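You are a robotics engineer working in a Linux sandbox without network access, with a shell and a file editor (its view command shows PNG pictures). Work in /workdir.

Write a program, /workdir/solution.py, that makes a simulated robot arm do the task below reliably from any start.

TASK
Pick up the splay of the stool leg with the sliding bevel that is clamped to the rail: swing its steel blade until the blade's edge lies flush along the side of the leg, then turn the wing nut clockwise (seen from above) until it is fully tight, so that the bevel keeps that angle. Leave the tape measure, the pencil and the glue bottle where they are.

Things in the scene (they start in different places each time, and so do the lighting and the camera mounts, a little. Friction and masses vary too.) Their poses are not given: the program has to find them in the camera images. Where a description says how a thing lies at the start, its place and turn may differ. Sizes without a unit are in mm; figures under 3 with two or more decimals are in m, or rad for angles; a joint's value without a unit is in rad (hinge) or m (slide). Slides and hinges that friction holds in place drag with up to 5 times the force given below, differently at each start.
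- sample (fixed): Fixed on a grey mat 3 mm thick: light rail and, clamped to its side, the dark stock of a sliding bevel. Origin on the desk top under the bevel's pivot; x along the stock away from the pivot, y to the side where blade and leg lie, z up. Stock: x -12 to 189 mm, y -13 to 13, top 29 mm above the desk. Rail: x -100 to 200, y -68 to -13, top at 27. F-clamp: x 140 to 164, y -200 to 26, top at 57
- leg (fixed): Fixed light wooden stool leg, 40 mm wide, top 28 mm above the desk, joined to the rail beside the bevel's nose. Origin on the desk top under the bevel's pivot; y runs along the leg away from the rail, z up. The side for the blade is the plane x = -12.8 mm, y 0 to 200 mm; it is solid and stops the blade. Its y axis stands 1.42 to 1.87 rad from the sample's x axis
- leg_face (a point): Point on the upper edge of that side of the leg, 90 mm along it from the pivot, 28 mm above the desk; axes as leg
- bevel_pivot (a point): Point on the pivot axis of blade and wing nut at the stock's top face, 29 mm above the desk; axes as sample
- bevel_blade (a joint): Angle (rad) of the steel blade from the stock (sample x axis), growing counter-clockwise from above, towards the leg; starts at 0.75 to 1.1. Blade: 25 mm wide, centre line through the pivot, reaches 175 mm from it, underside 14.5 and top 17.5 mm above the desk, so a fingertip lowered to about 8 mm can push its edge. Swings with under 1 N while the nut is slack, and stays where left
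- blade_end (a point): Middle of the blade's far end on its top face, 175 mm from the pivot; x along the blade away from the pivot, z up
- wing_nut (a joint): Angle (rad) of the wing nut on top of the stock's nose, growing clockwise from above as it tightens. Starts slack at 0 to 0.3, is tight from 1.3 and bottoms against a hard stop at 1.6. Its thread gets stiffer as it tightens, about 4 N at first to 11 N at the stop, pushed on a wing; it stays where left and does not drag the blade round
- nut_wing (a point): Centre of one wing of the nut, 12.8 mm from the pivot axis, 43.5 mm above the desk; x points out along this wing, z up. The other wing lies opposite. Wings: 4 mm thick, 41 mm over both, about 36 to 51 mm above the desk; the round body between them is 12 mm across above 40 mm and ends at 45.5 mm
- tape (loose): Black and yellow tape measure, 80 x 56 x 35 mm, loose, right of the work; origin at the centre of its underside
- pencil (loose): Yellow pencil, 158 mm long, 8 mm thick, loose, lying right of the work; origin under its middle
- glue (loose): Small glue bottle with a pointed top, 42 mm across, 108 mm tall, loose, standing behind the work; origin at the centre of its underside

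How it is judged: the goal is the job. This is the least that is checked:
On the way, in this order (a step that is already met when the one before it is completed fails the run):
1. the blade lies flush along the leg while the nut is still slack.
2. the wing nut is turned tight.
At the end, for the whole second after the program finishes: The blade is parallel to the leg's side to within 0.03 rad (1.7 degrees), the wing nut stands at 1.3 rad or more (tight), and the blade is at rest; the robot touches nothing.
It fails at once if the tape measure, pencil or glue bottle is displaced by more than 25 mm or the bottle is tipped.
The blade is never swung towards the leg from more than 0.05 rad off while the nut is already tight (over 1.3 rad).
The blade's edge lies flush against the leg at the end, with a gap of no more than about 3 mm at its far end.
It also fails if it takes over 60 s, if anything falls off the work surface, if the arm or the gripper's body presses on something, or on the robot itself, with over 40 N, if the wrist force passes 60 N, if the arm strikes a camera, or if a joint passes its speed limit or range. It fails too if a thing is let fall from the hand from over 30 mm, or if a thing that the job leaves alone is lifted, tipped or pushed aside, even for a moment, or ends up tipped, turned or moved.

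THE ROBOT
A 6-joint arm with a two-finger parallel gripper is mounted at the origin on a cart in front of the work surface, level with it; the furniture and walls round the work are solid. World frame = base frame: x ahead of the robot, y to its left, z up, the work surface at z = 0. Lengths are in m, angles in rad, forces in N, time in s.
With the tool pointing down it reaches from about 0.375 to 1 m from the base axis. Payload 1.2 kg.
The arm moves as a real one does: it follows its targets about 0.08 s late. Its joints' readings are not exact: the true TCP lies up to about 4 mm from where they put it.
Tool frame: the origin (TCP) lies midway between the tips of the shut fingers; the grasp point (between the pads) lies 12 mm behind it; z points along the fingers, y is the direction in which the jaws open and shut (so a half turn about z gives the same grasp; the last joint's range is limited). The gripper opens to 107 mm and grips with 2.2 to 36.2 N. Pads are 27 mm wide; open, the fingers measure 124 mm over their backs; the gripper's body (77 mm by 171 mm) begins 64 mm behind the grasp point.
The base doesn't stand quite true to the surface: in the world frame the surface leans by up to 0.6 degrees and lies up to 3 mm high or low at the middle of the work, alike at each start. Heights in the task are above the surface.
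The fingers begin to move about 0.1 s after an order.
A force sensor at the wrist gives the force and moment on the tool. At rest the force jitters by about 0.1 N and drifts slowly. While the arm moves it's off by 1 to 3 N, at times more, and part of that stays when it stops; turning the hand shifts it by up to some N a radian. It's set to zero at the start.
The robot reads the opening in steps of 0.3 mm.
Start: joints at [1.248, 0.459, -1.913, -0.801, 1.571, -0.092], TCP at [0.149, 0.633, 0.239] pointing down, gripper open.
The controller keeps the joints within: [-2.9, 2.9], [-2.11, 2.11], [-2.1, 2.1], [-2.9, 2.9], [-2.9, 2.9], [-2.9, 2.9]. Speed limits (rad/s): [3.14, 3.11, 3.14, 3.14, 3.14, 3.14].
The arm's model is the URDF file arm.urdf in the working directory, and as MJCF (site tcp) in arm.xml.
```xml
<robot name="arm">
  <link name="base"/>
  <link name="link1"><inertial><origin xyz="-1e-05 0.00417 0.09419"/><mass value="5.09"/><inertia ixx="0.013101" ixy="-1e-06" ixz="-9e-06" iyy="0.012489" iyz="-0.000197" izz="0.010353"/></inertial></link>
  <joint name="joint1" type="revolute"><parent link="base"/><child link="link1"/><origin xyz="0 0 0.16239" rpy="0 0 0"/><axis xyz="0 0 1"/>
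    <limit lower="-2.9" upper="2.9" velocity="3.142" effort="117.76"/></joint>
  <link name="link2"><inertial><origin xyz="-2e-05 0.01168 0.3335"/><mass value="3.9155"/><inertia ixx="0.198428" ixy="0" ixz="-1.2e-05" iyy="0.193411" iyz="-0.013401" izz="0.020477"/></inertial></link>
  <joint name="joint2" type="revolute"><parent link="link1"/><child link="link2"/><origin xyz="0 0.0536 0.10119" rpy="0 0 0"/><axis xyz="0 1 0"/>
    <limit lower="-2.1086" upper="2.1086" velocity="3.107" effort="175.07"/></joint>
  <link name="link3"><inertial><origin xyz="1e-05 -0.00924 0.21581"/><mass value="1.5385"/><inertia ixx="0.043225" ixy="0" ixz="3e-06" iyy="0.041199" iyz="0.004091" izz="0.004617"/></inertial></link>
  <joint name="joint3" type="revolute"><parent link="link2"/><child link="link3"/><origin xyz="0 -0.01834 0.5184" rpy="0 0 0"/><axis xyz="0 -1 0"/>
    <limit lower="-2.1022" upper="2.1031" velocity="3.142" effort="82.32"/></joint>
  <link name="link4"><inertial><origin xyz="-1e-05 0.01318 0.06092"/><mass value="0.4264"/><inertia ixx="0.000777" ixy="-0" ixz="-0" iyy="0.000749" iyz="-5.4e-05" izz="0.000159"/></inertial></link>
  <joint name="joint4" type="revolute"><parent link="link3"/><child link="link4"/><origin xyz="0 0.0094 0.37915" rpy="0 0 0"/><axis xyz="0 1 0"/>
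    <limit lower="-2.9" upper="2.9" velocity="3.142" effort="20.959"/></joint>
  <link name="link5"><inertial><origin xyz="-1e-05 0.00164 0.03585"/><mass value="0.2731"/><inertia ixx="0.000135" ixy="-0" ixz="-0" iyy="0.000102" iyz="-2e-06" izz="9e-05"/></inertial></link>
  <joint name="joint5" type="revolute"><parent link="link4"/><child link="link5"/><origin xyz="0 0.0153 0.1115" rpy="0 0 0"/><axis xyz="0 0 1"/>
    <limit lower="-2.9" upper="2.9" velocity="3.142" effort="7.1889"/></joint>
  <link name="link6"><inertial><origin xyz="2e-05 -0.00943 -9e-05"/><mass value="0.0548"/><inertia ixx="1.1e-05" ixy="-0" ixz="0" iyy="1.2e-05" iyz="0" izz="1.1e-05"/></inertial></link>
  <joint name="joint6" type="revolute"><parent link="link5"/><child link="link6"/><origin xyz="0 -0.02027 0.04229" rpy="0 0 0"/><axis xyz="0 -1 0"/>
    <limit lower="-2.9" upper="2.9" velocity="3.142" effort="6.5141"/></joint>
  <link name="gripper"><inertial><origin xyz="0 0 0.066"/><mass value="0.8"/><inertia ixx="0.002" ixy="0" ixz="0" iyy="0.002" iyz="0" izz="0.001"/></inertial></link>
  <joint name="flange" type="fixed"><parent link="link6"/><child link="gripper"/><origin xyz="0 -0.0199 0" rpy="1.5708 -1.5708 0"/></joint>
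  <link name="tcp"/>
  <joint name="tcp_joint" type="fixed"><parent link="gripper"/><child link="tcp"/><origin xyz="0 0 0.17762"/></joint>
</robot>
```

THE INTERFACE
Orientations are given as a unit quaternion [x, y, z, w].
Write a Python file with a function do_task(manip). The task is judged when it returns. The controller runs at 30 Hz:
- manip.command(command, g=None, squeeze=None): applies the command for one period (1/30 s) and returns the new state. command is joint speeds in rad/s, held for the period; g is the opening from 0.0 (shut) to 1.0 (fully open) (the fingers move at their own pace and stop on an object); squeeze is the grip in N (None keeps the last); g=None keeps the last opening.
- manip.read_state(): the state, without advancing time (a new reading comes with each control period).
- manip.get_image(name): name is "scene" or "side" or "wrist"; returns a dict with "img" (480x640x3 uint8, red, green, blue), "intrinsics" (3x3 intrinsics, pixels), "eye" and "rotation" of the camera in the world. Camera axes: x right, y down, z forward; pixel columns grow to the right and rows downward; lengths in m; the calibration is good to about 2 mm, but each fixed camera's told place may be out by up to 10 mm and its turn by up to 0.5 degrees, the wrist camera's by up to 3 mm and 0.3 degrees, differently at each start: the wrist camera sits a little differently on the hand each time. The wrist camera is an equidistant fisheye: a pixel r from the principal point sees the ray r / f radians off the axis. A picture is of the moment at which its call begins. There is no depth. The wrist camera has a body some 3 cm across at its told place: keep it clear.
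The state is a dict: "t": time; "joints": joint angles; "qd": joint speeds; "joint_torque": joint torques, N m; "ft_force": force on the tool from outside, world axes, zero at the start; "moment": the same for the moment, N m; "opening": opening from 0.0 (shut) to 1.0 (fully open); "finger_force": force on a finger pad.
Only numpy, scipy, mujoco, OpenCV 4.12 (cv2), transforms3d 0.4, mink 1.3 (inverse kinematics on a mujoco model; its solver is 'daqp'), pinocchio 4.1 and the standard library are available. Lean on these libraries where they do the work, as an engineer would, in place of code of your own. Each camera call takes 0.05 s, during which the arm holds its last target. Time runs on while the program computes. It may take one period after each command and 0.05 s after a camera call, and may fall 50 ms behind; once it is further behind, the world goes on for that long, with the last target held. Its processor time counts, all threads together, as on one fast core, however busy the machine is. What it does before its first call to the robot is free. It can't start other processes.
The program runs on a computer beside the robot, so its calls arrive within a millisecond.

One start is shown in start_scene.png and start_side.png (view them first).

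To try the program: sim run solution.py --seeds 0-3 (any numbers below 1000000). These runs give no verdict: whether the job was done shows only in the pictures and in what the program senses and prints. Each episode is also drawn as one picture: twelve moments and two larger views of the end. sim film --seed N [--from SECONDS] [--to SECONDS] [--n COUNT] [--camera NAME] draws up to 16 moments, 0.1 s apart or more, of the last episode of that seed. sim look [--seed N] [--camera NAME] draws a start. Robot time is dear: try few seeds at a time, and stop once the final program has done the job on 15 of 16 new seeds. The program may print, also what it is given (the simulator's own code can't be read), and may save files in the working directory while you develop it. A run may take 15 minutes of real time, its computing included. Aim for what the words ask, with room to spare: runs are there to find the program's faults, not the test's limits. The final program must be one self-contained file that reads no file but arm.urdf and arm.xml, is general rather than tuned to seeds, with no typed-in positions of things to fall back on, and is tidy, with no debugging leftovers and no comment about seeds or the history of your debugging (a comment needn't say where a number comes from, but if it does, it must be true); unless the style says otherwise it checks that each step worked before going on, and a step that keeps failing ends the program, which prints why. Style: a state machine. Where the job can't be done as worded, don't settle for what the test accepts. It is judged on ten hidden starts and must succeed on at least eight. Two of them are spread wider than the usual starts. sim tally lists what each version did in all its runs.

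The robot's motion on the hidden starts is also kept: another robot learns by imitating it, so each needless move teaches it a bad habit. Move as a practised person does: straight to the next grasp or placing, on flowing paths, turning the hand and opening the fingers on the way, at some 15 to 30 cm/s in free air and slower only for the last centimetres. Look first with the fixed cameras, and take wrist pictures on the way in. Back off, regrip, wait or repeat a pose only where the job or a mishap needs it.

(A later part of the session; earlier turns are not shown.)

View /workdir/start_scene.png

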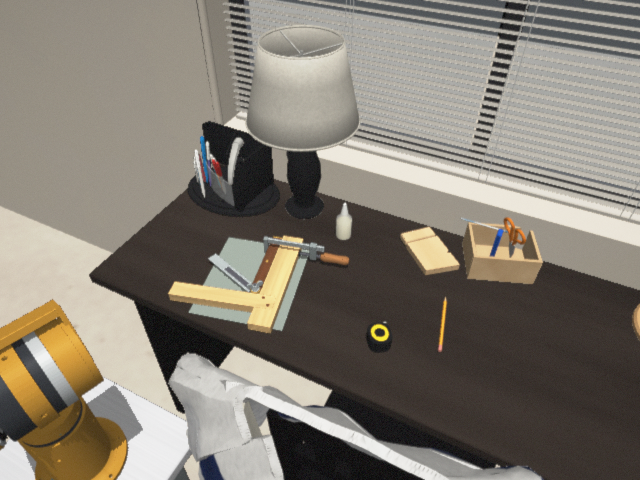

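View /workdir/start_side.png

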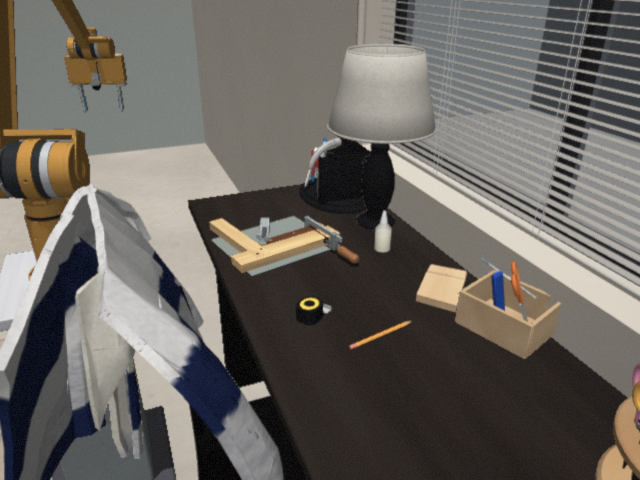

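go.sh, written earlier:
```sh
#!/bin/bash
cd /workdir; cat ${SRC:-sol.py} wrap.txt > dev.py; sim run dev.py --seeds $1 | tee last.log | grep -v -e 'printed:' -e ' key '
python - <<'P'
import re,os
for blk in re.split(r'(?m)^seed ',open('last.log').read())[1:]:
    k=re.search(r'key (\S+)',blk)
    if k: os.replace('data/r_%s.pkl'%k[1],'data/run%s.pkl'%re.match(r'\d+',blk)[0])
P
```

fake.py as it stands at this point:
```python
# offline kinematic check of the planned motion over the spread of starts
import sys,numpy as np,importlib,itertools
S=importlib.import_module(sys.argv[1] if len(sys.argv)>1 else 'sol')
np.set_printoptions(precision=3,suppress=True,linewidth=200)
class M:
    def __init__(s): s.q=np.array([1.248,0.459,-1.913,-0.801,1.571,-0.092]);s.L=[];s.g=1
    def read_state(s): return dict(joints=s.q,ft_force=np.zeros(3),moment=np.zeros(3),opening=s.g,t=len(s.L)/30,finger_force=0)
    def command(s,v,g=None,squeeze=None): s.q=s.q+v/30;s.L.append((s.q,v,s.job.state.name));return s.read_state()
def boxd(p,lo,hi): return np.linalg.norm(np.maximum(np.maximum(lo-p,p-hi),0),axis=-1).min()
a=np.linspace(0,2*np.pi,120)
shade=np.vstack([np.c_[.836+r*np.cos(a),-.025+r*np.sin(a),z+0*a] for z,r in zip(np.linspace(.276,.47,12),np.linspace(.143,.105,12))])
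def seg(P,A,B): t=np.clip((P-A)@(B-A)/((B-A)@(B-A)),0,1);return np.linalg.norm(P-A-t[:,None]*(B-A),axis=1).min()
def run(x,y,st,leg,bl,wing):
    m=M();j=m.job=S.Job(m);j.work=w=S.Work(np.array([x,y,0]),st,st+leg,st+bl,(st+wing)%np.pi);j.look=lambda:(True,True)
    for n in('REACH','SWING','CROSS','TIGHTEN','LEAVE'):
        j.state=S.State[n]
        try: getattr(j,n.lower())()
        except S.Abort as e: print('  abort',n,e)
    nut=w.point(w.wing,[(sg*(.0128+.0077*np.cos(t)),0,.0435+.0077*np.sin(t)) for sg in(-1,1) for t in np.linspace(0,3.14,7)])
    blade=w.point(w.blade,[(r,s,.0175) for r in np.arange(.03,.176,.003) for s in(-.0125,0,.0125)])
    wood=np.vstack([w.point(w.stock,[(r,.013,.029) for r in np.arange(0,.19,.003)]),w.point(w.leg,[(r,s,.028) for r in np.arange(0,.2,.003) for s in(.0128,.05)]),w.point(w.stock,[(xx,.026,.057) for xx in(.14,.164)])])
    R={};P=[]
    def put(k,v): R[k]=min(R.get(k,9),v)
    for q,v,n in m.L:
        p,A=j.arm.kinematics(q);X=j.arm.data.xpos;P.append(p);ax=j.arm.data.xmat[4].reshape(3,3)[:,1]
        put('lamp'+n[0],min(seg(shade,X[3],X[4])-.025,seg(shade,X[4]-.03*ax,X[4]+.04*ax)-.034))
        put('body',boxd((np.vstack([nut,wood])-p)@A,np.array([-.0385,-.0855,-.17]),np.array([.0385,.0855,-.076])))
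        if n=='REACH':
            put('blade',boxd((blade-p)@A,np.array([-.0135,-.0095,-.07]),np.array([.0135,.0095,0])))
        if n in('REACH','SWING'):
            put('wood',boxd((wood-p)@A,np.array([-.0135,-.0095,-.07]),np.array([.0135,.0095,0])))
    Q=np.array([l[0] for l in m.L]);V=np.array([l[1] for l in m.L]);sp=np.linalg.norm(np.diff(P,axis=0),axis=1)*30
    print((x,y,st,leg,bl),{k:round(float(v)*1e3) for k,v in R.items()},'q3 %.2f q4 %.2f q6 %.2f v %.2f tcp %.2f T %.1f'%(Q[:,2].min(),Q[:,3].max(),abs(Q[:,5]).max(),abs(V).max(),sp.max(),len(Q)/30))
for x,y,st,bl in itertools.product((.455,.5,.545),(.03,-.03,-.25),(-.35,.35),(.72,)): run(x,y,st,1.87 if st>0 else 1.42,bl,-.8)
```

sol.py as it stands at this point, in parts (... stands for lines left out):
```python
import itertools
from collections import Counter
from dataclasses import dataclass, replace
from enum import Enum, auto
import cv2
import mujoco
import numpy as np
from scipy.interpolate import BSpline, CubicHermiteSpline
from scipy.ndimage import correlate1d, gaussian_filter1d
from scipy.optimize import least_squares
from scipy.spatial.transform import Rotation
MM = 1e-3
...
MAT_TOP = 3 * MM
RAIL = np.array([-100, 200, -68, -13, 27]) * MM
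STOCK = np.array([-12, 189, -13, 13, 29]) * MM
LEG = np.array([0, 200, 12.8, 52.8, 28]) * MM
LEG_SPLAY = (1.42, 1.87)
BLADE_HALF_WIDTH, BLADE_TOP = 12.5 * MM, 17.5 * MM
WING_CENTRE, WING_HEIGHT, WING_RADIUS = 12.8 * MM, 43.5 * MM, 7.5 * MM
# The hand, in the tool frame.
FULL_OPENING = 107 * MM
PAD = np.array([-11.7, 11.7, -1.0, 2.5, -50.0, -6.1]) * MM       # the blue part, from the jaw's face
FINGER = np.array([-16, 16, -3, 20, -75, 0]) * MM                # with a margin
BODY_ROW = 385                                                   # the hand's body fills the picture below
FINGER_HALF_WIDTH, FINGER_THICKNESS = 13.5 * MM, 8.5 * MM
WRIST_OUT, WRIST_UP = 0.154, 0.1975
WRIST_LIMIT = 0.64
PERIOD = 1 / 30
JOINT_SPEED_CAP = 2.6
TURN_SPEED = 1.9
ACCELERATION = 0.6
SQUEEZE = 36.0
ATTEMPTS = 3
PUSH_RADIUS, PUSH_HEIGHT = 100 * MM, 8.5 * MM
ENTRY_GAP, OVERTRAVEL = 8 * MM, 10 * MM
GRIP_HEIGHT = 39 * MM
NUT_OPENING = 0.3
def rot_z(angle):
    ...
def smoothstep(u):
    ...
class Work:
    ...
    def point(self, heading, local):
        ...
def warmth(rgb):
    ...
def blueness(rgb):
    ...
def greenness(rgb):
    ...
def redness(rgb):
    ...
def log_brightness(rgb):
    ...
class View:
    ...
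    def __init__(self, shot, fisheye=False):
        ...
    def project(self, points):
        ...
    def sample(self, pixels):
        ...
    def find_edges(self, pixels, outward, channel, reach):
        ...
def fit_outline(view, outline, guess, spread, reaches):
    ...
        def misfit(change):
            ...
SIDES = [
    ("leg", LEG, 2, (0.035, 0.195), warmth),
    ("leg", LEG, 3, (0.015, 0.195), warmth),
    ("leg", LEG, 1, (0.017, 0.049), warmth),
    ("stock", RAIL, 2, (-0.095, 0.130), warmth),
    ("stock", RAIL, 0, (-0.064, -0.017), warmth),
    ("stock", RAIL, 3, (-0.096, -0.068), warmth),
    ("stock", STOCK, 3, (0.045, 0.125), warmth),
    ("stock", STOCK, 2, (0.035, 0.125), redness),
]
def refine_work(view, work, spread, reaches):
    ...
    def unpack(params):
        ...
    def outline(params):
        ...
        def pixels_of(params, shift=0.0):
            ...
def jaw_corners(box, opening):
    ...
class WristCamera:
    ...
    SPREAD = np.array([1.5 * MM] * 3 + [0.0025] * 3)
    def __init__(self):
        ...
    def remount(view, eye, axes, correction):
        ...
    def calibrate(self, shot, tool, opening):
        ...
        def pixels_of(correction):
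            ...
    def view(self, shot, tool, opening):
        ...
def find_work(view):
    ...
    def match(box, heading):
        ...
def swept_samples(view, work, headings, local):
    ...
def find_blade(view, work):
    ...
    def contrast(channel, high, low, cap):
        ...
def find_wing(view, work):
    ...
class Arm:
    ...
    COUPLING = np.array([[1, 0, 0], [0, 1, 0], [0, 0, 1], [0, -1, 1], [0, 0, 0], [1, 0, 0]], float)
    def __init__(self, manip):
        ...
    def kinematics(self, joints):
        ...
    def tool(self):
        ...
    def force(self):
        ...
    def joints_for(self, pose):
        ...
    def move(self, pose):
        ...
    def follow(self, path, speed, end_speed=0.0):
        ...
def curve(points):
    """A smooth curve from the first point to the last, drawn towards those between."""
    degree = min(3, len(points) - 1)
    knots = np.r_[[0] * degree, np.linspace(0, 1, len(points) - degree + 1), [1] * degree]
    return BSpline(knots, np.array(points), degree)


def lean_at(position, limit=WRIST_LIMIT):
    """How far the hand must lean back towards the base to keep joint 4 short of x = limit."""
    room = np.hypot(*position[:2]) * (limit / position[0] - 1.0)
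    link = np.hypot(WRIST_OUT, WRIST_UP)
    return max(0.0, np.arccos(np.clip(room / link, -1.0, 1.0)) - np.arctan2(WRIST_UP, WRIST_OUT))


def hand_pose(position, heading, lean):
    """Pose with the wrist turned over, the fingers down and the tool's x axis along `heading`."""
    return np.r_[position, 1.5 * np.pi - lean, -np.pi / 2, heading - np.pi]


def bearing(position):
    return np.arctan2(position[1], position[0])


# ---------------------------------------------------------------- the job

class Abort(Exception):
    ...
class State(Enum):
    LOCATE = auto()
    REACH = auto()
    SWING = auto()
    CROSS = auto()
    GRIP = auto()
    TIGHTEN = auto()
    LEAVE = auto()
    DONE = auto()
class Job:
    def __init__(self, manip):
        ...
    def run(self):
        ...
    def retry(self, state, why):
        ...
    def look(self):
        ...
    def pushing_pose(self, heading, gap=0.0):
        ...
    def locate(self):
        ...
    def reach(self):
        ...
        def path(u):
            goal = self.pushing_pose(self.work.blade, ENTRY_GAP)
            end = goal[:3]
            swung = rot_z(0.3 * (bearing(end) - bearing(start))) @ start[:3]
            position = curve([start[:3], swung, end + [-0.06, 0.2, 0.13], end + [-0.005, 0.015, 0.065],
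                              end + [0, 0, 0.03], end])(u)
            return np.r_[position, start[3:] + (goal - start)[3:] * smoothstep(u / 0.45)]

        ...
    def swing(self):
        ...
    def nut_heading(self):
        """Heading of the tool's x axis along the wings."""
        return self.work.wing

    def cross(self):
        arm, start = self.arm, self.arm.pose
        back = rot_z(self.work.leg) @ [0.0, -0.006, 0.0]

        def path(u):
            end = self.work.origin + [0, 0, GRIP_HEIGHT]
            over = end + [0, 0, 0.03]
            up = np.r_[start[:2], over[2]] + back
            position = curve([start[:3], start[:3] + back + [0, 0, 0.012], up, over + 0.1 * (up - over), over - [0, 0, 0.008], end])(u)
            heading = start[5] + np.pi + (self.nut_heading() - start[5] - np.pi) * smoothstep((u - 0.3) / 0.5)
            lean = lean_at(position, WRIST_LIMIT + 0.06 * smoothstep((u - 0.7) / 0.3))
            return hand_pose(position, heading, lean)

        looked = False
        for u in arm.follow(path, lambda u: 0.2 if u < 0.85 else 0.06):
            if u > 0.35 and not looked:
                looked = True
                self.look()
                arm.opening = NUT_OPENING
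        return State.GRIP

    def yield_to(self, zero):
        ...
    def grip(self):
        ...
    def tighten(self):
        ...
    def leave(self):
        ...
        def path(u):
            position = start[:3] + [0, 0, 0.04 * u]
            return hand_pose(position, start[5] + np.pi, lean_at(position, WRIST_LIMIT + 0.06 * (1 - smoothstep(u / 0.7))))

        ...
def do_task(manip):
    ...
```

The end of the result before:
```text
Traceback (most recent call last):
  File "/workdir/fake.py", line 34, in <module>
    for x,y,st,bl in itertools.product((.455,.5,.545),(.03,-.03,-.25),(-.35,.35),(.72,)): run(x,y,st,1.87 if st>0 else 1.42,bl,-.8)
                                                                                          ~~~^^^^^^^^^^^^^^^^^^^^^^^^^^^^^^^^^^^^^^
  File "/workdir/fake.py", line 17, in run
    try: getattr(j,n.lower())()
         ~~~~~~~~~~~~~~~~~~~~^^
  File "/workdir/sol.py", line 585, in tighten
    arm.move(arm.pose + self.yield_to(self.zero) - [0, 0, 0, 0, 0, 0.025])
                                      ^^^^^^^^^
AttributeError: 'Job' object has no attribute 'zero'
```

```bash
cd /workdir; sed -i "s/'CROSS','TIGHTEN'/'CROSS','GRIP','TIGHTEN'/" fake.py; python fake.py
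```

```text
  abort TIGHTEN the work is out of the arm's reach
(0.455, 0.03, -0.35, 1.42, 0.72) {'lampR': 29, 'body': 41, 'blade': 6, 'wood': 12, 'lampS': 29, 'lampC': 24, 'lampG': 55, 'lampT': 55, 'lampL': 53} q3 -2.00 q4 2.24 q6 2.88 v 2.32 tcp 0.28 T 11.0
(0.455, 0.03, 0.35, 1.87, 0.72) {'lampR': 37, 'body': 34, 'blade': 6, 'wood': 15, 'lampS': 39, 'lampC': 54, 'lampG': 55, 'lampT': 55, 'lampL': 53} q3 -1.93 q4 2.18 q6 2.51 v 2.39 tcp 0.28 T 11.5
  abort TIGHTEN the work is out of the arm's reach
(0.455, -0.03, -0.35, 1.42, 0.72) {'lampR': 24, 'body': 36, 'blade': 6, 'wood': 12, 'lampS': 24, 'lampC': 21, 'lampG': 51, 'lampT': 51, 'lampL': 49} q3 -2.05 q4 2.22 q6 2.88 v 2.37 tcp 0.28 T 11.2
(0.455, -0.03, 0.35, 1.87, 0.72) {'lampR': 25, 'body': 32, 'blade': 6, 'wood': 13, 'lampS': 27, 'lampC': 49, 'lampG': 51, 'lampT': 51, 'lampL': 49} q3 -1.99 q4 2.18 q6 2.38 v 2.39 tcp 0.28 T 11.6
  abort REACH the work is out of the arm's reach
  abort SWING the work is out of the arm's reach
  abort CROSS the work is out of the arm's reach
  abort LEAVE the work is out of the arm's reach
(0.455, -0.25, -0.35, 1.42, 0.72) {'lampR': 440, 'body': 316, 'blade': 442, 'wood': 304, 'lampG': 440, 'lampT': 440, 'lampL': 440} q3 -2.09 q4 0.37 q6 2.46 v 1.53 tcp 0.28 T 5.8
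  abort REACH the work is out of the arm's reach
  abort SWING the work is out of the arm's reach
(0.455, -0.25, 0.35, 1.87, 0.72) {'lampR': 467, 'body': 64, 'blade': 372, 'wood': 387, 'lampC': 49, 'lampG': 204, 'lampT': 204, 'lampL': 203} q3 -2.09 q4 2.31 q6 1.96 v 2.60 tcp 0.43 T 9.7
  abort TIGHTEN the work is out of the arm's reach
(0.5, 0.03, -0.35, 1.42, 0.72) {'lampR': 32, 'body': 28, 'blade': 6, 'wood': 10, 'lampS': 32, 'lampC': 4, 'lampG': 12, 'lampT': 12, 'lampL': 8} q3 -2.00 q4 2.26 q6 2.89 v 2.23 tcp 0.28 T 11.0
(0.5, 0.03, 0.35, 1.87, 0.72) {'lampR': 38, 'body': 24, 'blade': 6, 'wood': 14, 'lampS': 38, 'lampC': 9, 'lampG': 12, 'lampT': 12, 'lampL': 8} q3 -1.93 q4 2.24 q6 2.51 v 2.29 tcp 0.28 T 11.5
  abort TIGHTEN the work is out of the arm's reach
(0.5, -0.03, -0.35, 1.42, 0.72) {'lampR': 27, 'body': 24, 'blade': 6, 'wood': 9, 'lampS': 27, 'lampC': 0, 'lampG': 8, 'lampT': 8, 'lampL': 4} q3 -2.05 q4 2.25 q6 2.87 v 2.23 tcp 0.28 T 11.2
(0.5, -0.03, 0.35, 1.87, 0.72) {'lampR': 27, 'body': 21, 'blade': 6, 'wood': 13, 'lampS': 27, 'lampC': 4, 'lampG': 8, 'lampT': 8, 'lampL': 4} q3 -1.99 q4 2.24 q6 2.40 v 2.30 tcp 0.28 T 11.6
  abort REACH the work is out of the arm's reach
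  abort SWING the work is out of the arm's reach
(0.5, -0.25, -0.35, 1.42, 0.72) {'lampR': 421, 'body': 64, 'blade': 444, 'wood': 302, 'lampC': 22, 'lampG': 170, 'lampT': 170, 'lampL': 169} q3 -2.10 q4 2.40 q6 2.70 v 2.60 tcp 0.47 T 9.7
  abort REACH the work is out of the arm's reach
  abort SWING the work is out of the arm's reach
(0.5, -0.25, 0.35, 1.87, 0.72) {'lampR': 451, 'body': 64, 'blade': 377, 'wood': 380, 'lampC': 20, 'lampG': 170, 'lampT': 170, 'lampL': 169} q3 -2.09 q4 2.40 q6 2.00 v 2.60 tcp 0.46 T 9.7
  abort TIGHTEN the work is out of the arm's reach
(0.545, 0.03, -0.35, 1.42, 0.72) {'lampR': 35, 'body': 14, 'blade': 6, 'wood': 7, 'lampS': 35, 'lampC': -29, 'lampG': -15, 'lampT': -15, 'lampL': -26} q3 -2.00 q4 2.32 q6 2.89 v 2.15 tcp 0.28 T 11.1
(0.545, 0.03, 0.35, 1.87, 0.72) {'lampR': 40, 'body': 11, 'blade': 5, 'wood': 13, 'lampS': 40, 'lampC': -29, 'lampG': -15, 'lampT': -15, 'lampL': -26} q3 -1.94 q4 2.32 q6 2.52 v 2.21 tcp 0.28 T 11.6
  abort TIGHTEN the work is out of the arm's reach
(0.545, -0.03, -0.35, 1.42, 0.72) {'lampR': 31, 'body': 11, 'blade': 6, 'wood': 7, 'lampS': 29, 'lampC': -32, 'lampG': -15, 'lampT': -15, 'lampL': -28} q3 -2.05 q4 2.32 q6 2.88 v 2.11 tcp 0.28 T 11.3
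(0.545, -0.03, 0.35, 1.87, 0.72) {'lampR': 30, 'body': 10, 'blade': 5, 'wood': 12, 'lampS': 29, 'lampC': -32, 'lampG': -15, 'lampT': -15, 'lampL': -28} q3 -1.99 q4 2.32 q6 2.41 v 2.20 tcp 0.28 T 11.7
  abort REACH the work is out of the arm's reach
  abort SWING the work is out of the arm's reach
(0.545, -0.25, -0.35, 1.42, 0.72) {'lampR': 402, 'body': 64, 'blade': 445, 'wood': 301, 'lampC': 28, 'lampG': 141, 'lampT': 141, 'lampL': 140} q3 -2.10 q4 2.45 q6 2.74 v 2.60 tcp 0.43 T 9.8
  abort REACH the work is out of the arm's reach
  abort SWING the work is out of the arm's reach
(0.545, -0.25, 0.35, 1.87, 0.72) {'lampR': 421, 'body': 64, 'blade': 368, 'wood': 362, 'lampC': 27, 'lampG': 141, 'lampT': 141, 'lampL': 140} q3 -2.10 q4 2.45 q6 2.04 v 2.60 tcp 0.41 T 9.8
```

```bash
cd /workdir; python -c "
import cv2
a=cv2.imread('pics/film_18_0.png');b=cv2.imread('pics/film_19_4.png')
cv2.imwrite('pics/a.png',cv2.resize(cv2.hconcat([a[675:975,720:1020],b[675:975,720:1020]]),None,fx=3,fy=3,interpolation=cv2.INTER_CUBIC))"
```

View /workdir/pics/a.png

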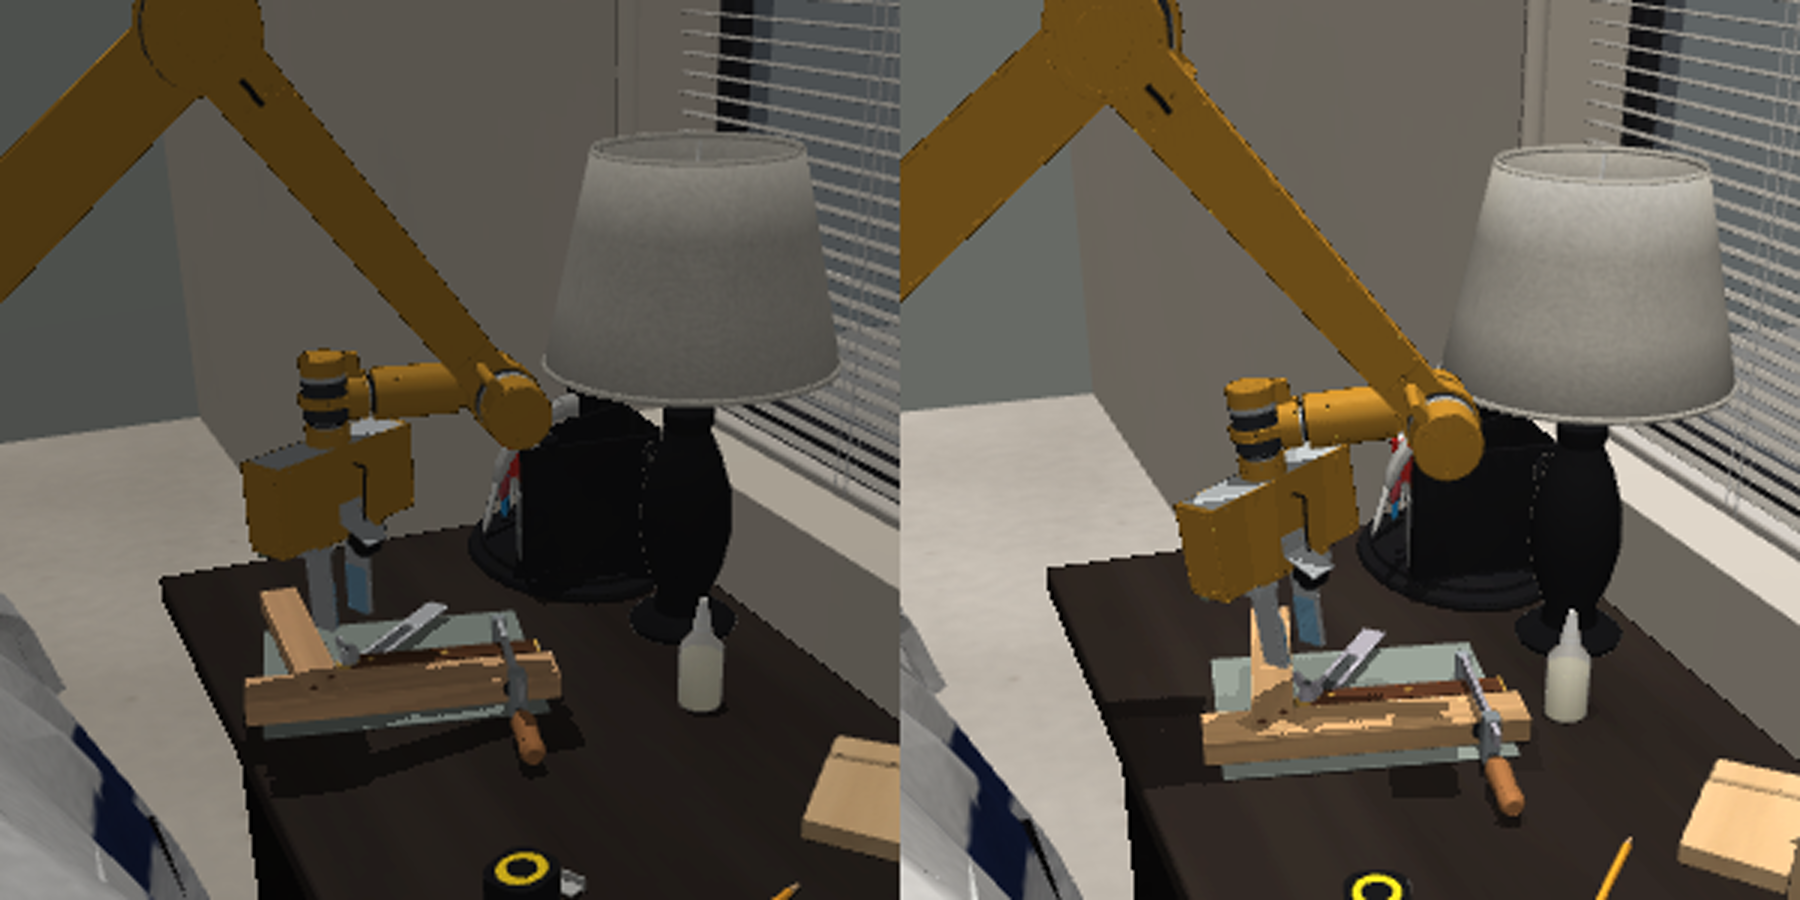

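```bash
cd /workdir; python - <<'E'
s=open('sol.py').read()
a=s.index("def lean_at");b=s.index("def hand_pose")
s=s[:a]+'''def lean_at(position):
    """How far the hand must lean back towards the base to keep joint 4 clear of the lamp shade."""
    x, y = position[:2]
    past_shade = max(0.0, -y * WRIST_LIMIT / x - WRIST_LIMIT_EASES)
    limit = WRIST_LIMIT + past_shade ** 2 / (2 * SHADE_RADIUS)
    room = np.hypot(x, y) * (limit / x - 1.0)
    link = np.hypot(WRIST_OUT, WRIST_UP)
    return max(0.0, np.arccos(np.clip(room / link, -1.0, 1.0)) - np.arctan2(WRIST_UP, WRIST_OUT))


'''+s[b:]
s=s.replace("WRIST_LIMIT = 0.64","WRIST_LIMIT, WRIST_LIMIT_EASES, SHADE_RADIUS = 0.64, 0.09, 0.143")
a=s.index("            end = goal[:3]\n");b=s.index("            return np.r_[position, start[3:]")
s=s[:a]+'''            first, last = polar(start), polar(goal)
            level = first + (last - first) * [0.3, 0.3, 0.0]
            radius, angle, height = curve([first, level, last + [-0.015, 0.36, 0.13], last + [0, 0.025, 0.065],
                                           last + [0, 0, 0.03], last])(u)
            position = rot_z(angle) @ [radius, 0.0, height]
'''+s[b:]
s=s.replace('''def bearing(position):''','''def polar(position):
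    return np.array([np.hypot(*position[:2]), bearing(position), position[2]])


def bearing(position):''')
s=s.replace("lean_at(position, WRIST_LIMIT + 0.06 * smoothstep((u - 0.7) / 0.3))","lean_at(position)").replace("lean_at(position, WRIST_LIMIT + 0.06 * (1 - smoothstep(u / 0.7)))","lean_at(position)")
s=s.replace('''        return self.work.wing
''','''        return self.work.wing + np.pi * self.far_wing
''')
s=s.replace('''        back = rot_z(self.work.leg)''','''        self.far_wing = bearing(self.work.origin) - 0.1 + np.pi - self.work.wing + 2.0 > 2.8
        back = rot_z(self.work.leg)''')
open('sol.py','w').write(s)
E
sed -i 's/X\[3\],X\[4\])-.025,seg(shade,X\[4\]-.03\*ax,X\[4\]+.04\*ax)-.034/X[3],X[4])-.023,seg(shade,X[4]-.06*ax,X[4]+.04*ax)-.032/; s/(.03,-.03,-.25)/(.03,-.03,-.12,-.27)/' fake.py; python fake.py
```

```text
(0.455, 0.03, -0.35, 1.42, 0.72) {'lampR': 31, 'body': 41, 'blade': 6, 'wood': 12, 'lampS': 27, 'lampC': 21, 'lampG': 57, 'lampT': 57, 'lampL': 55} q3 -1.96 q4 2.24 q6 2.06 v 2.33 tcp 0.28 T 11.7
(0.455, 0.03, 0.35, 1.87, 0.72) {'lampR': 26, 'body': 34, 'blade': 6, 'wood': 15, 'lampS': 29, 'lampC': 56, 'lampG': 57, 'lampT': 57, 'lampL': 55} q3 -1.95 q4 2.18 q6 2.51 v 2.41 tcp 0.28 T 11.5
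(0.455, -0.03, -0.35, 1.42, 0.72) {'lampR': 26, 'body': 36, 'blade': 6, 'wood': 12, 'lampS': 26, 'lampC': 23, 'lampG': 53, 'lampT': 53, 'lampL': 51} q3 -1.96 q4 2.22 q6 2.19 v 2.37 tcp 0.28 T 11.9
(0.455, -0.03, 0.35, 1.87, 0.72) {'lampR': 26, 'body': 32, 'blade': 6, 'wood': 13, 'lampS': 29, 'lampC': 51, 'lampG': 53, 'lampT': 53, 'lampL': 51} q3 -1.97 q4 2.18 q6 2.38 v 2.42 tcp 0.28 T 11.6
(0.455, -0.12, -0.35, 1.42, 0.72) {'lampR': 24, 'body': 31, 'blade': 6, 'wood': 12, 'lampS': 25, 'lampC': 22, 'lampG': 90, 'lampT': 90, 'lampL': 89} q3 -1.92 q4 2.24 q6 2.89 v 2.27 tcp 0.28 T 11.8
(0.455, -0.12, 0.35, 1.87, 0.72) {'lampR': 22, 'body': 29, 'blade': 6, 'wood': 12, 'lampS': 25, 'lampC': 83, 'lampG': 90, 'lampT': 90, 'lampL': 89} q3 -1.97 q4 2.21 q6 2.19 v 2.42 tcp 0.28 T 11.8
(0.455, -0.27, -0.35, 1.42, 0.72) {'lampR': -31, 'body': 28, 'blade': 7, 'wood': 14, 'lampS': 103, 'lampC': 98, 'lampG': 227, 'lampT': 227, 'lampL': 226} q3 -1.91 q4 2.60 q6 2.63 v 2.04 tcp 0.28 T 12.4
(0.455, -0.27, 0.35, 1.87, 0.72) {'lampR': -31, 'body': 28, 'blade': 8, 'wood': 11, 'lampS': 102, 'lampC': 177, 'lampG': 227, 'lampT': 227, 'lampL': 226} q3 -1.92 q4 2.48 q6 1.93 v 2.25 tcp 0.28 T 12.5
(0.5, 0.03, -0.35, 1.42, 0.72) {'lampR': 34, 'body': 28, 'blade': 6, 'wood': 10, 'lampS': 28, 'lampC': 25, 'lampG': 26, 'lampT': 26, 'lampL': 25} q3 -1.93 q4 2.19 q6 2.05 v 2.23 tcp 0.28 T 11.8
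(0.5, 0.03, 0.35, 1.87, 0.72) {'lampR': 29, 'body': 24, 'blade': 6, 'wood': 14, 'lampS': 29, 'lampC': 22, 'lampG': 26, 'lampT': 26, 'lampL': 25} q3 -1.93 q4 2.23 q6 2.51 v 2.28 tcp 0.28 T 11.5
(0.5, -0.03, -0.35, 1.42, 0.72) {'lampR': 29, 'body': 24, 'blade': 6, 'wood': 9, 'lampS': 27, 'lampC': 20, 'lampG': 21, 'lampT': 21, 'lampL': 20} q3 -1.93 q4 2.19 q6 2.17 v 2.22 tcp 0.28 T 12.0
(0.5, -0.03, 0.35, 1.87, 0.72) {'lampR': 29, 'body': 21, 'blade': 6, 'wood': 13, 'lampS': 26, 'lampC': 20, 'lampG': 21, 'lampT': 21, 'lampL': 20} q3 -1.94 q4 2.22 q6 2.40 v 2.31 tcp 0.28 T 11.6
(0.5, -0.12, -0.35, 1.42, 0.72) {'lampR': 32, 'body': 20, 'blade': 6, 'wood': 9, 'lampS': 23, 'lampC': 24, 'lampG': 49, 'lampT': 49, 'lampL': 47} q3 -1.91 q4 2.30 q6 2.34 v 2.07 tcp 0.28 T 12.4
(0.5, -0.12, 0.35, 1.87, 0.72) {'lampR': 24, 'body': 21, 'blade': 6, 'wood': 11, 'lampS': 23, 'lampC': 39, 'lampG': 49, 'lampT': 49, 'lampL': 47} q3 -1.94 q4 2.30 q6 2.22 v 2.31 tcp 0.28 T 11.9
(0.5, -0.27, -0.35, 1.42, 0.72) {'lampR': -31, 'body': 28, 'blade': 7, 'wood': 13, 'lampS': 72, 'lampC': 68, 'lampG': 194, 'lampT': 194, 'lampL': 193} q3 -1.91 q4 2.70 q6 2.67 v 2.01 tcp 0.28 T 12.5
(0.5, -0.27, 0.35, 1.87, 0.72) {'lampR': -30, 'body': 33, 'blade': 7, 'wood': 11, 'lampS': 71, 'lampC': 136, 'lampG': 194, 'lampT': 194, 'lampL': 193} q3 -1.91 q4 2.42 q6 1.97 v 2.13 tcp 0.28 T 12.5
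(0.545, 0.03, -0.35, 1.42, 0.72) {'lampR': 37, 'body': 14, 'blade': 6, 'wood': 7, 'lampS': 31, 'lampC': 31, 'lampG': 31, 'lampT': 31, 'lampL': 31} q3 -1.91 q4 2.02 q6 2.05 v 2.09 tcp 0.28 T 11.8
(0.545, 0.03, 0.35, 1.87, 0.72) {'lampR': 31, 'body': 11, 'blade': 5, 'wood': 13, 'lampS': 31, 'lampC': 28, 'lampG': 31, 'lampT': 31, 'lampL': 31} q3 -1.91 q4 2.17 q6 2.52 v 2.18 tcp 0.28 T 11.6
(0.545, -0.03, -0.35, 1.42, 0.72) {'lampR': 33, 'body': 11, 'blade': 6, 'wood': 7, 'lampS': 30, 'lampC': 26, 'lampG': 26, 'lampT': 26, 'lampL': 26} q3 -1.91 q4 2.02 q6 2.16 v 2.03 tcp 0.28 T 12.0
(0.545, -0.03, 0.35, 1.87, 0.72) {'lampR': 32, 'body': 10, 'blade': 5, 'wood': 12, 'lampS': 26, 'lampC': 22, 'lampG': 26, 'lampT': 26, 'lampL': 26} q3 -1.91 q4 2.13 q6 2.41 v 2.17 tcp 0.28 T 11.8
(0.545, -0.12, -0.35, 1.42, 0.72) {'lampR': 34, 'body': 8, 'blade': 6, 'wood': 6, 'lampS': 25, 'lampC': 26, 'lampG': 39, 'lampT': 39, 'lampL': 39} q3 -1.91 q4 2.11 q6 2.32 v 2.01 tcp 0.28 T 12.5
(0.545, -0.12, 0.35, 1.87, 0.72) {'lampR': 25, 'body': 13, 'blade': 5, 'wood': 11, 'lampS': 25, 'lampC': 20, 'lampG': 39, 'lampT': 39, 'lampL': 39} q3 -1.91 q4 2.12 q6 2.25 v 2.12 tcp 0.28 T 12.0
(0.545, -0.27, -0.35, 1.42, 0.72) {'lampR': -31, 'body': 21, 'blade': 6, 'wood': 8, 'lampS': 52, 'lampC': 53, 'lampG': 165, 'lampT': 165, 'lampL': 164} q3 -1.91 q4 2.55 q6 2.72 v 2.25 tcp 0.28 T 12.6
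(0.545, -0.27, 0.35, 1.87, 0.72) {'lampR': -25, 'body': 22, 'blade': 6, 'wood': 11, 'lampS': 51, 'lampC': 98, 'lampG': 165, 'lampT': 165, 'lampL': 164} q3 -1.91 q4 2.52 q6 2.02 v 1.90 tcp 0.28 T 12.6
```

```bash
cd /workdir; python - <<'E'
s=open('sol.py').read()
s=s.replace("last + [-0.015, 0.36, 0.13]","last + [-0.06, 0.36, 0.13]")
s=s.replace('''            return np.r_[position, start[3:] + (goal - start)[3:] * smoothstep(u / 0.45)]''','''            wrist = hand_pose(position, goal[5] + np.pi, lean_at(position))[3:]
            return np.r_[position, start[3:] + (wrist - start[3:]) * smoothstep(u / 0.45)]''')
open('sol.py','w').write(s)
s=open('fake.py').read()
s=s.replace("        if n=='REACH':","        put('furn',min(boxd((np.vstack([shade,org])-p)@A,np.array([-.04,-.086,-.19]),np.array([.1,.086,-.07])),np.linalg.norm(org-p,axis=1).min(),np.linalg.norm(org-X[4],axis=1).min()-.05))\n        if n=='REACH':")
s=s.replace("def seg","org=np.vstack([np.c_[.815+.14*np.cos(a),.19+.14*np.sin(a),z+0*a] for z in (0,.05,.1,.15,.2)])\ndef seg")
open('fake.py','w').write(s)
E
python fake.py | sed "s/'lamp[GTL]': [0-9]*,*//g"; ./go.sh 0
```

```text
(0.455, 0.03, -0.35, 1.42, 0.72) {'lampR': 30, 'body': 41, 'furn': 21, 'blade': 6, 'wood': 12, 'lampS': 27, 'lampC': 21,   } q3 -1.92 q4 2.38 q6 2.06 v 2.57 tcp 0.28 T 11.6
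(0.455, 0.03, 0.35, 1.87, 0.72) {'lampR': 27, 'body': 34, 'furn': -4, 'blade': 6, 'wood': 15, 'lampS': 30, 'lampC': 56,   } q3 -1.94 q4 2.38 q6 2.51 v 2.57 tcp 0.28 T 11.4
(0.455, -0.03, -0.35, 1.42, 0.72) {'lampR': 25, 'body': 36, 'furn': 58, 'blade': 6, 'wood': 12, 'lampS': 26, 'lampC': 23,   } q3 -1.92 q4 2.25 q6 2.19 v 2.56 tcp 0.28 T 11.9
(0.455, -0.03, 0.35, 1.87, 0.72) {'lampR': 28, 'body': 32, 'furn': 34, 'blade': 6, 'wood': 13, 'lampS': 30, 'lampC': 51,   } q3 -1.96 q4 2.37 q6 2.38 v 2.55 tcp 0.28 T 11.6
(0.455, -0.12, -0.35, 1.42, 0.72) {'lampR': 37, 'body': 31, 'furn': 105, 'blade': 6, 'wood': 12, 'lampS': 25, 'lampC': 22,   } q3 -1.92 q4 2.24 q6 2.89 v 2.13 tcp 0.28 T 11.8
(0.455, -0.12, 0.35, 1.87, 0.72) {'lampR': 24, 'body': 28, 'furn': 113, 'blade': 6, 'wood': 12, 'lampS': 26, 'lampC': 83,   } q3 -1.96 q4 2.30 q6 2.19 v 2.55 tcp 0.28 T 11.8
(0.455, -0.27, -0.35, 1.42, 0.72) {'lampR': 50, 'body': 28, 'furn': 87, 'blade': 7, 'wood': 14, 'lampS': 103, 'lampC': 98,   } q3 -1.94 q4 2.52 q6 2.63 v 2.16 tcp 0.28 T 12.4
(0.455, -0.27, 0.35, 1.87, 0.72) {'lampR': 40, 'body': 28, 'furn': 103, 'blade': 8, 'wood': 11, 'lampS': 102, 'lampC': 177,   } q3 -1.97 q4 2.39 q6 1.93 v 2.06 tcp 0.28 T 12.4
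(0.5, 0.03, -0.35, 1.42, 0.72) {'lampR': 34, 'body': 28, 'furn': 41, 'blade': 6, 'wood': 10, 'lampS': 28, 'lampC': 25,   } q3 -1.91 q4 2.21 q6 2.05 v 2.58 tcp 0.28 T 11.7
(0.5, 0.03, 0.35, 1.87, 0.72) {'lampR': 31, 'body': 23, 'furn': -4, 'blade': 6, 'wood': 14, 'lampS': 30, 'lampC': 22,   } q3 -1.91 q4 2.45 q6 2.51 v 2.58 tcp 0.28 T 11.5
(0.5, -0.03, -0.35, 1.42, 0.72) {'lampR': 29, 'body': 24, 'furn': 71, 'blade': 6, 'wood': 9, 'lampS': 27, 'lampC': 20,   } q3 -1.91 q4 2.19 q6 2.17 v 2.24 tcp 0.28 T 11.9
(0.5, -0.03, 0.35, 1.87, 0.72) {'lampR': 32, 'body': 21, 'furn': 30, 'blade': 5, 'wood': 13, 'lampS': 26, 'lampC': 20,   } q3 -1.91 q4 2.31 q6 2.40 v 2.57 tcp 0.28 T 11.6
(0.5, -0.12, -0.35, 1.42, 0.72) {'lampR': 35, 'body': 20, 'furn': 79, 'blade': 6, 'wood': 9, 'lampS': 23, 'lampC': 24,   } q3 -1.91 q4 2.30 q6 2.34 v 2.00 tcp 0.28 T 12.4
(0.5, -0.12, 0.35, 1.87, 0.72) {'lampR': 26, 'body': 20, 'furn': 88, 'blade': 5, 'wood': 11, 'lampS': 24, 'lampC': 39,   } q3 -1.91 q4 2.30 q6 2.22 v 2.25 tcp 0.28 T 11.9
(0.5, -0.27, -0.35, 1.42, 0.72) {'lampR': 50, 'body': 28, 'furn': 63, 'blade': 7, 'wood': 13, 'lampS': 72, 'lampC': 68,   } q3 -1.91 q4 2.63 q6 2.67 v 1.62 tcp 0.28 T 12.4
(0.5, -0.27, 0.35, 1.87, 0.72) {'lampR': 44, 'body': 33, 'furn': 89, 'blade': 7, 'wood': 11, 'lampS': 71, 'lampC': 136,   } q3 -1.92 q4 2.42 q6 1.97 v 1.83 tcp 0.28 T 12.5
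(0.545, 0.03, -0.35, 1.42, 0.72) {'lampR': 37, 'body': 14, 'furn': 52, 'blade': 6, 'wood': 7, 'lampS': 31, 'lampC': 31,   } q3 -1.91 q4 2.05 q6 2.05 v 2.26 tcp 0.28 T 11.8
(0.545, 0.03, 0.35, 1.87, 0.72) {'lampR': 34, 'body': 10, 'furn': 2, 'blade': 5, 'wood': 13, 'lampS': 32, 'lampC': 28,   } q3 -1.91 q4 2.27 q6 2.52 v 2.60 tcp 0.28 T 11.6
(0.545, -0.03, -0.35, 1.42, 0.72) {'lampR': 33, 'body': 11, 'furn': 58, 'blade': 6, 'wood': 7, 'lampS': 30, 'lampC': 26,   } q3 -1.91 q4 2.02 q6 2.16 v 2.00 tcp 0.28 T 12.0
(0.545, -0.03, 0.35, 1.87, 0.72) {'lampR': 35, 'body': 9, 'furn': 41, 'blade': 5, 'wood': 12, 'lampS': 26, 'lampC': 22,   } q3 -1.91 q4 2.14 q6 2.41 v 2.49 tcp 0.28 T 11.7
(0.545, -0.12, -0.35, 1.42, 0.72) {'lampR': 35, 'body': 8, 'furn': 54, 'blade': 6, 'wood': 6, 'lampS': 25, 'lampC': 26,   } q3 -1.91 q4 2.11 q6 2.32 v 2.01 tcp 0.28 T 12.4
(0.545, -0.12, 0.35, 1.87, 0.72) {'lampR': 29, 'body': 13, 'furn': 72, 'blade': 5, 'wood': 11, 'lampS': 25, 'lampC': 20,   } q3 -1.91 q4 2.12 q6 2.25 v 1.91 tcp 0.28 T 12.0
(0.545, -0.27, -0.35, 1.42, 0.72) {'lampR': 50, 'body': 21, 'furn': 40, 'blade': 6, 'wood': 8, 'lampS': 52, 'lampC': 53,   } q3 -1.91 q4 2.55 q6 2.72 v 2.25 tcp 0.28 T 12.5
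(0.545, -0.27, 0.35, 1.87, 0.72) {'lampR': 47, 'body': 21, 'furn': 64, 'blade': 6, 'wood': 11, 'lampS': 51, 'lampC': 98,   } q3 -1.91 q4 2.52 q6 2.02 v 1.63 tcp 0.28 T 12.6
seed 0: ran (12.47 s)
  peaks (forces smoothed over 0.04 s; joint_speed as a share of its limit): {'wrist_N': 9.84, 'joint_speed': 0.81}
    2.67 REACH (np.True_, np.True_) [479.5  -6.7   1.5] st -0.233 leg 1.752 gap 0.802 wing -1.028
    3.12 REACH (np.True_, np.True_) [ 4.79e+02 -7.30e+00  2.00e-01] st -0.235 leg 1.753 gap 0.803 wing -1.047
    6.17 CROSS (np.True_, np.True_) [479.1  -6.7  -0.5] st -0.232 leg 1.749 gap 0.014 wing -1.030
    11.12 LEAVE (np.True_, np.True_) [478.9  -6.2  -1. ] st -0.232 leg 1.749 gap 0.004 wing -2.349
seed 0 drawn, picture: /workdir/pics/film_20_0.png
1 run
```

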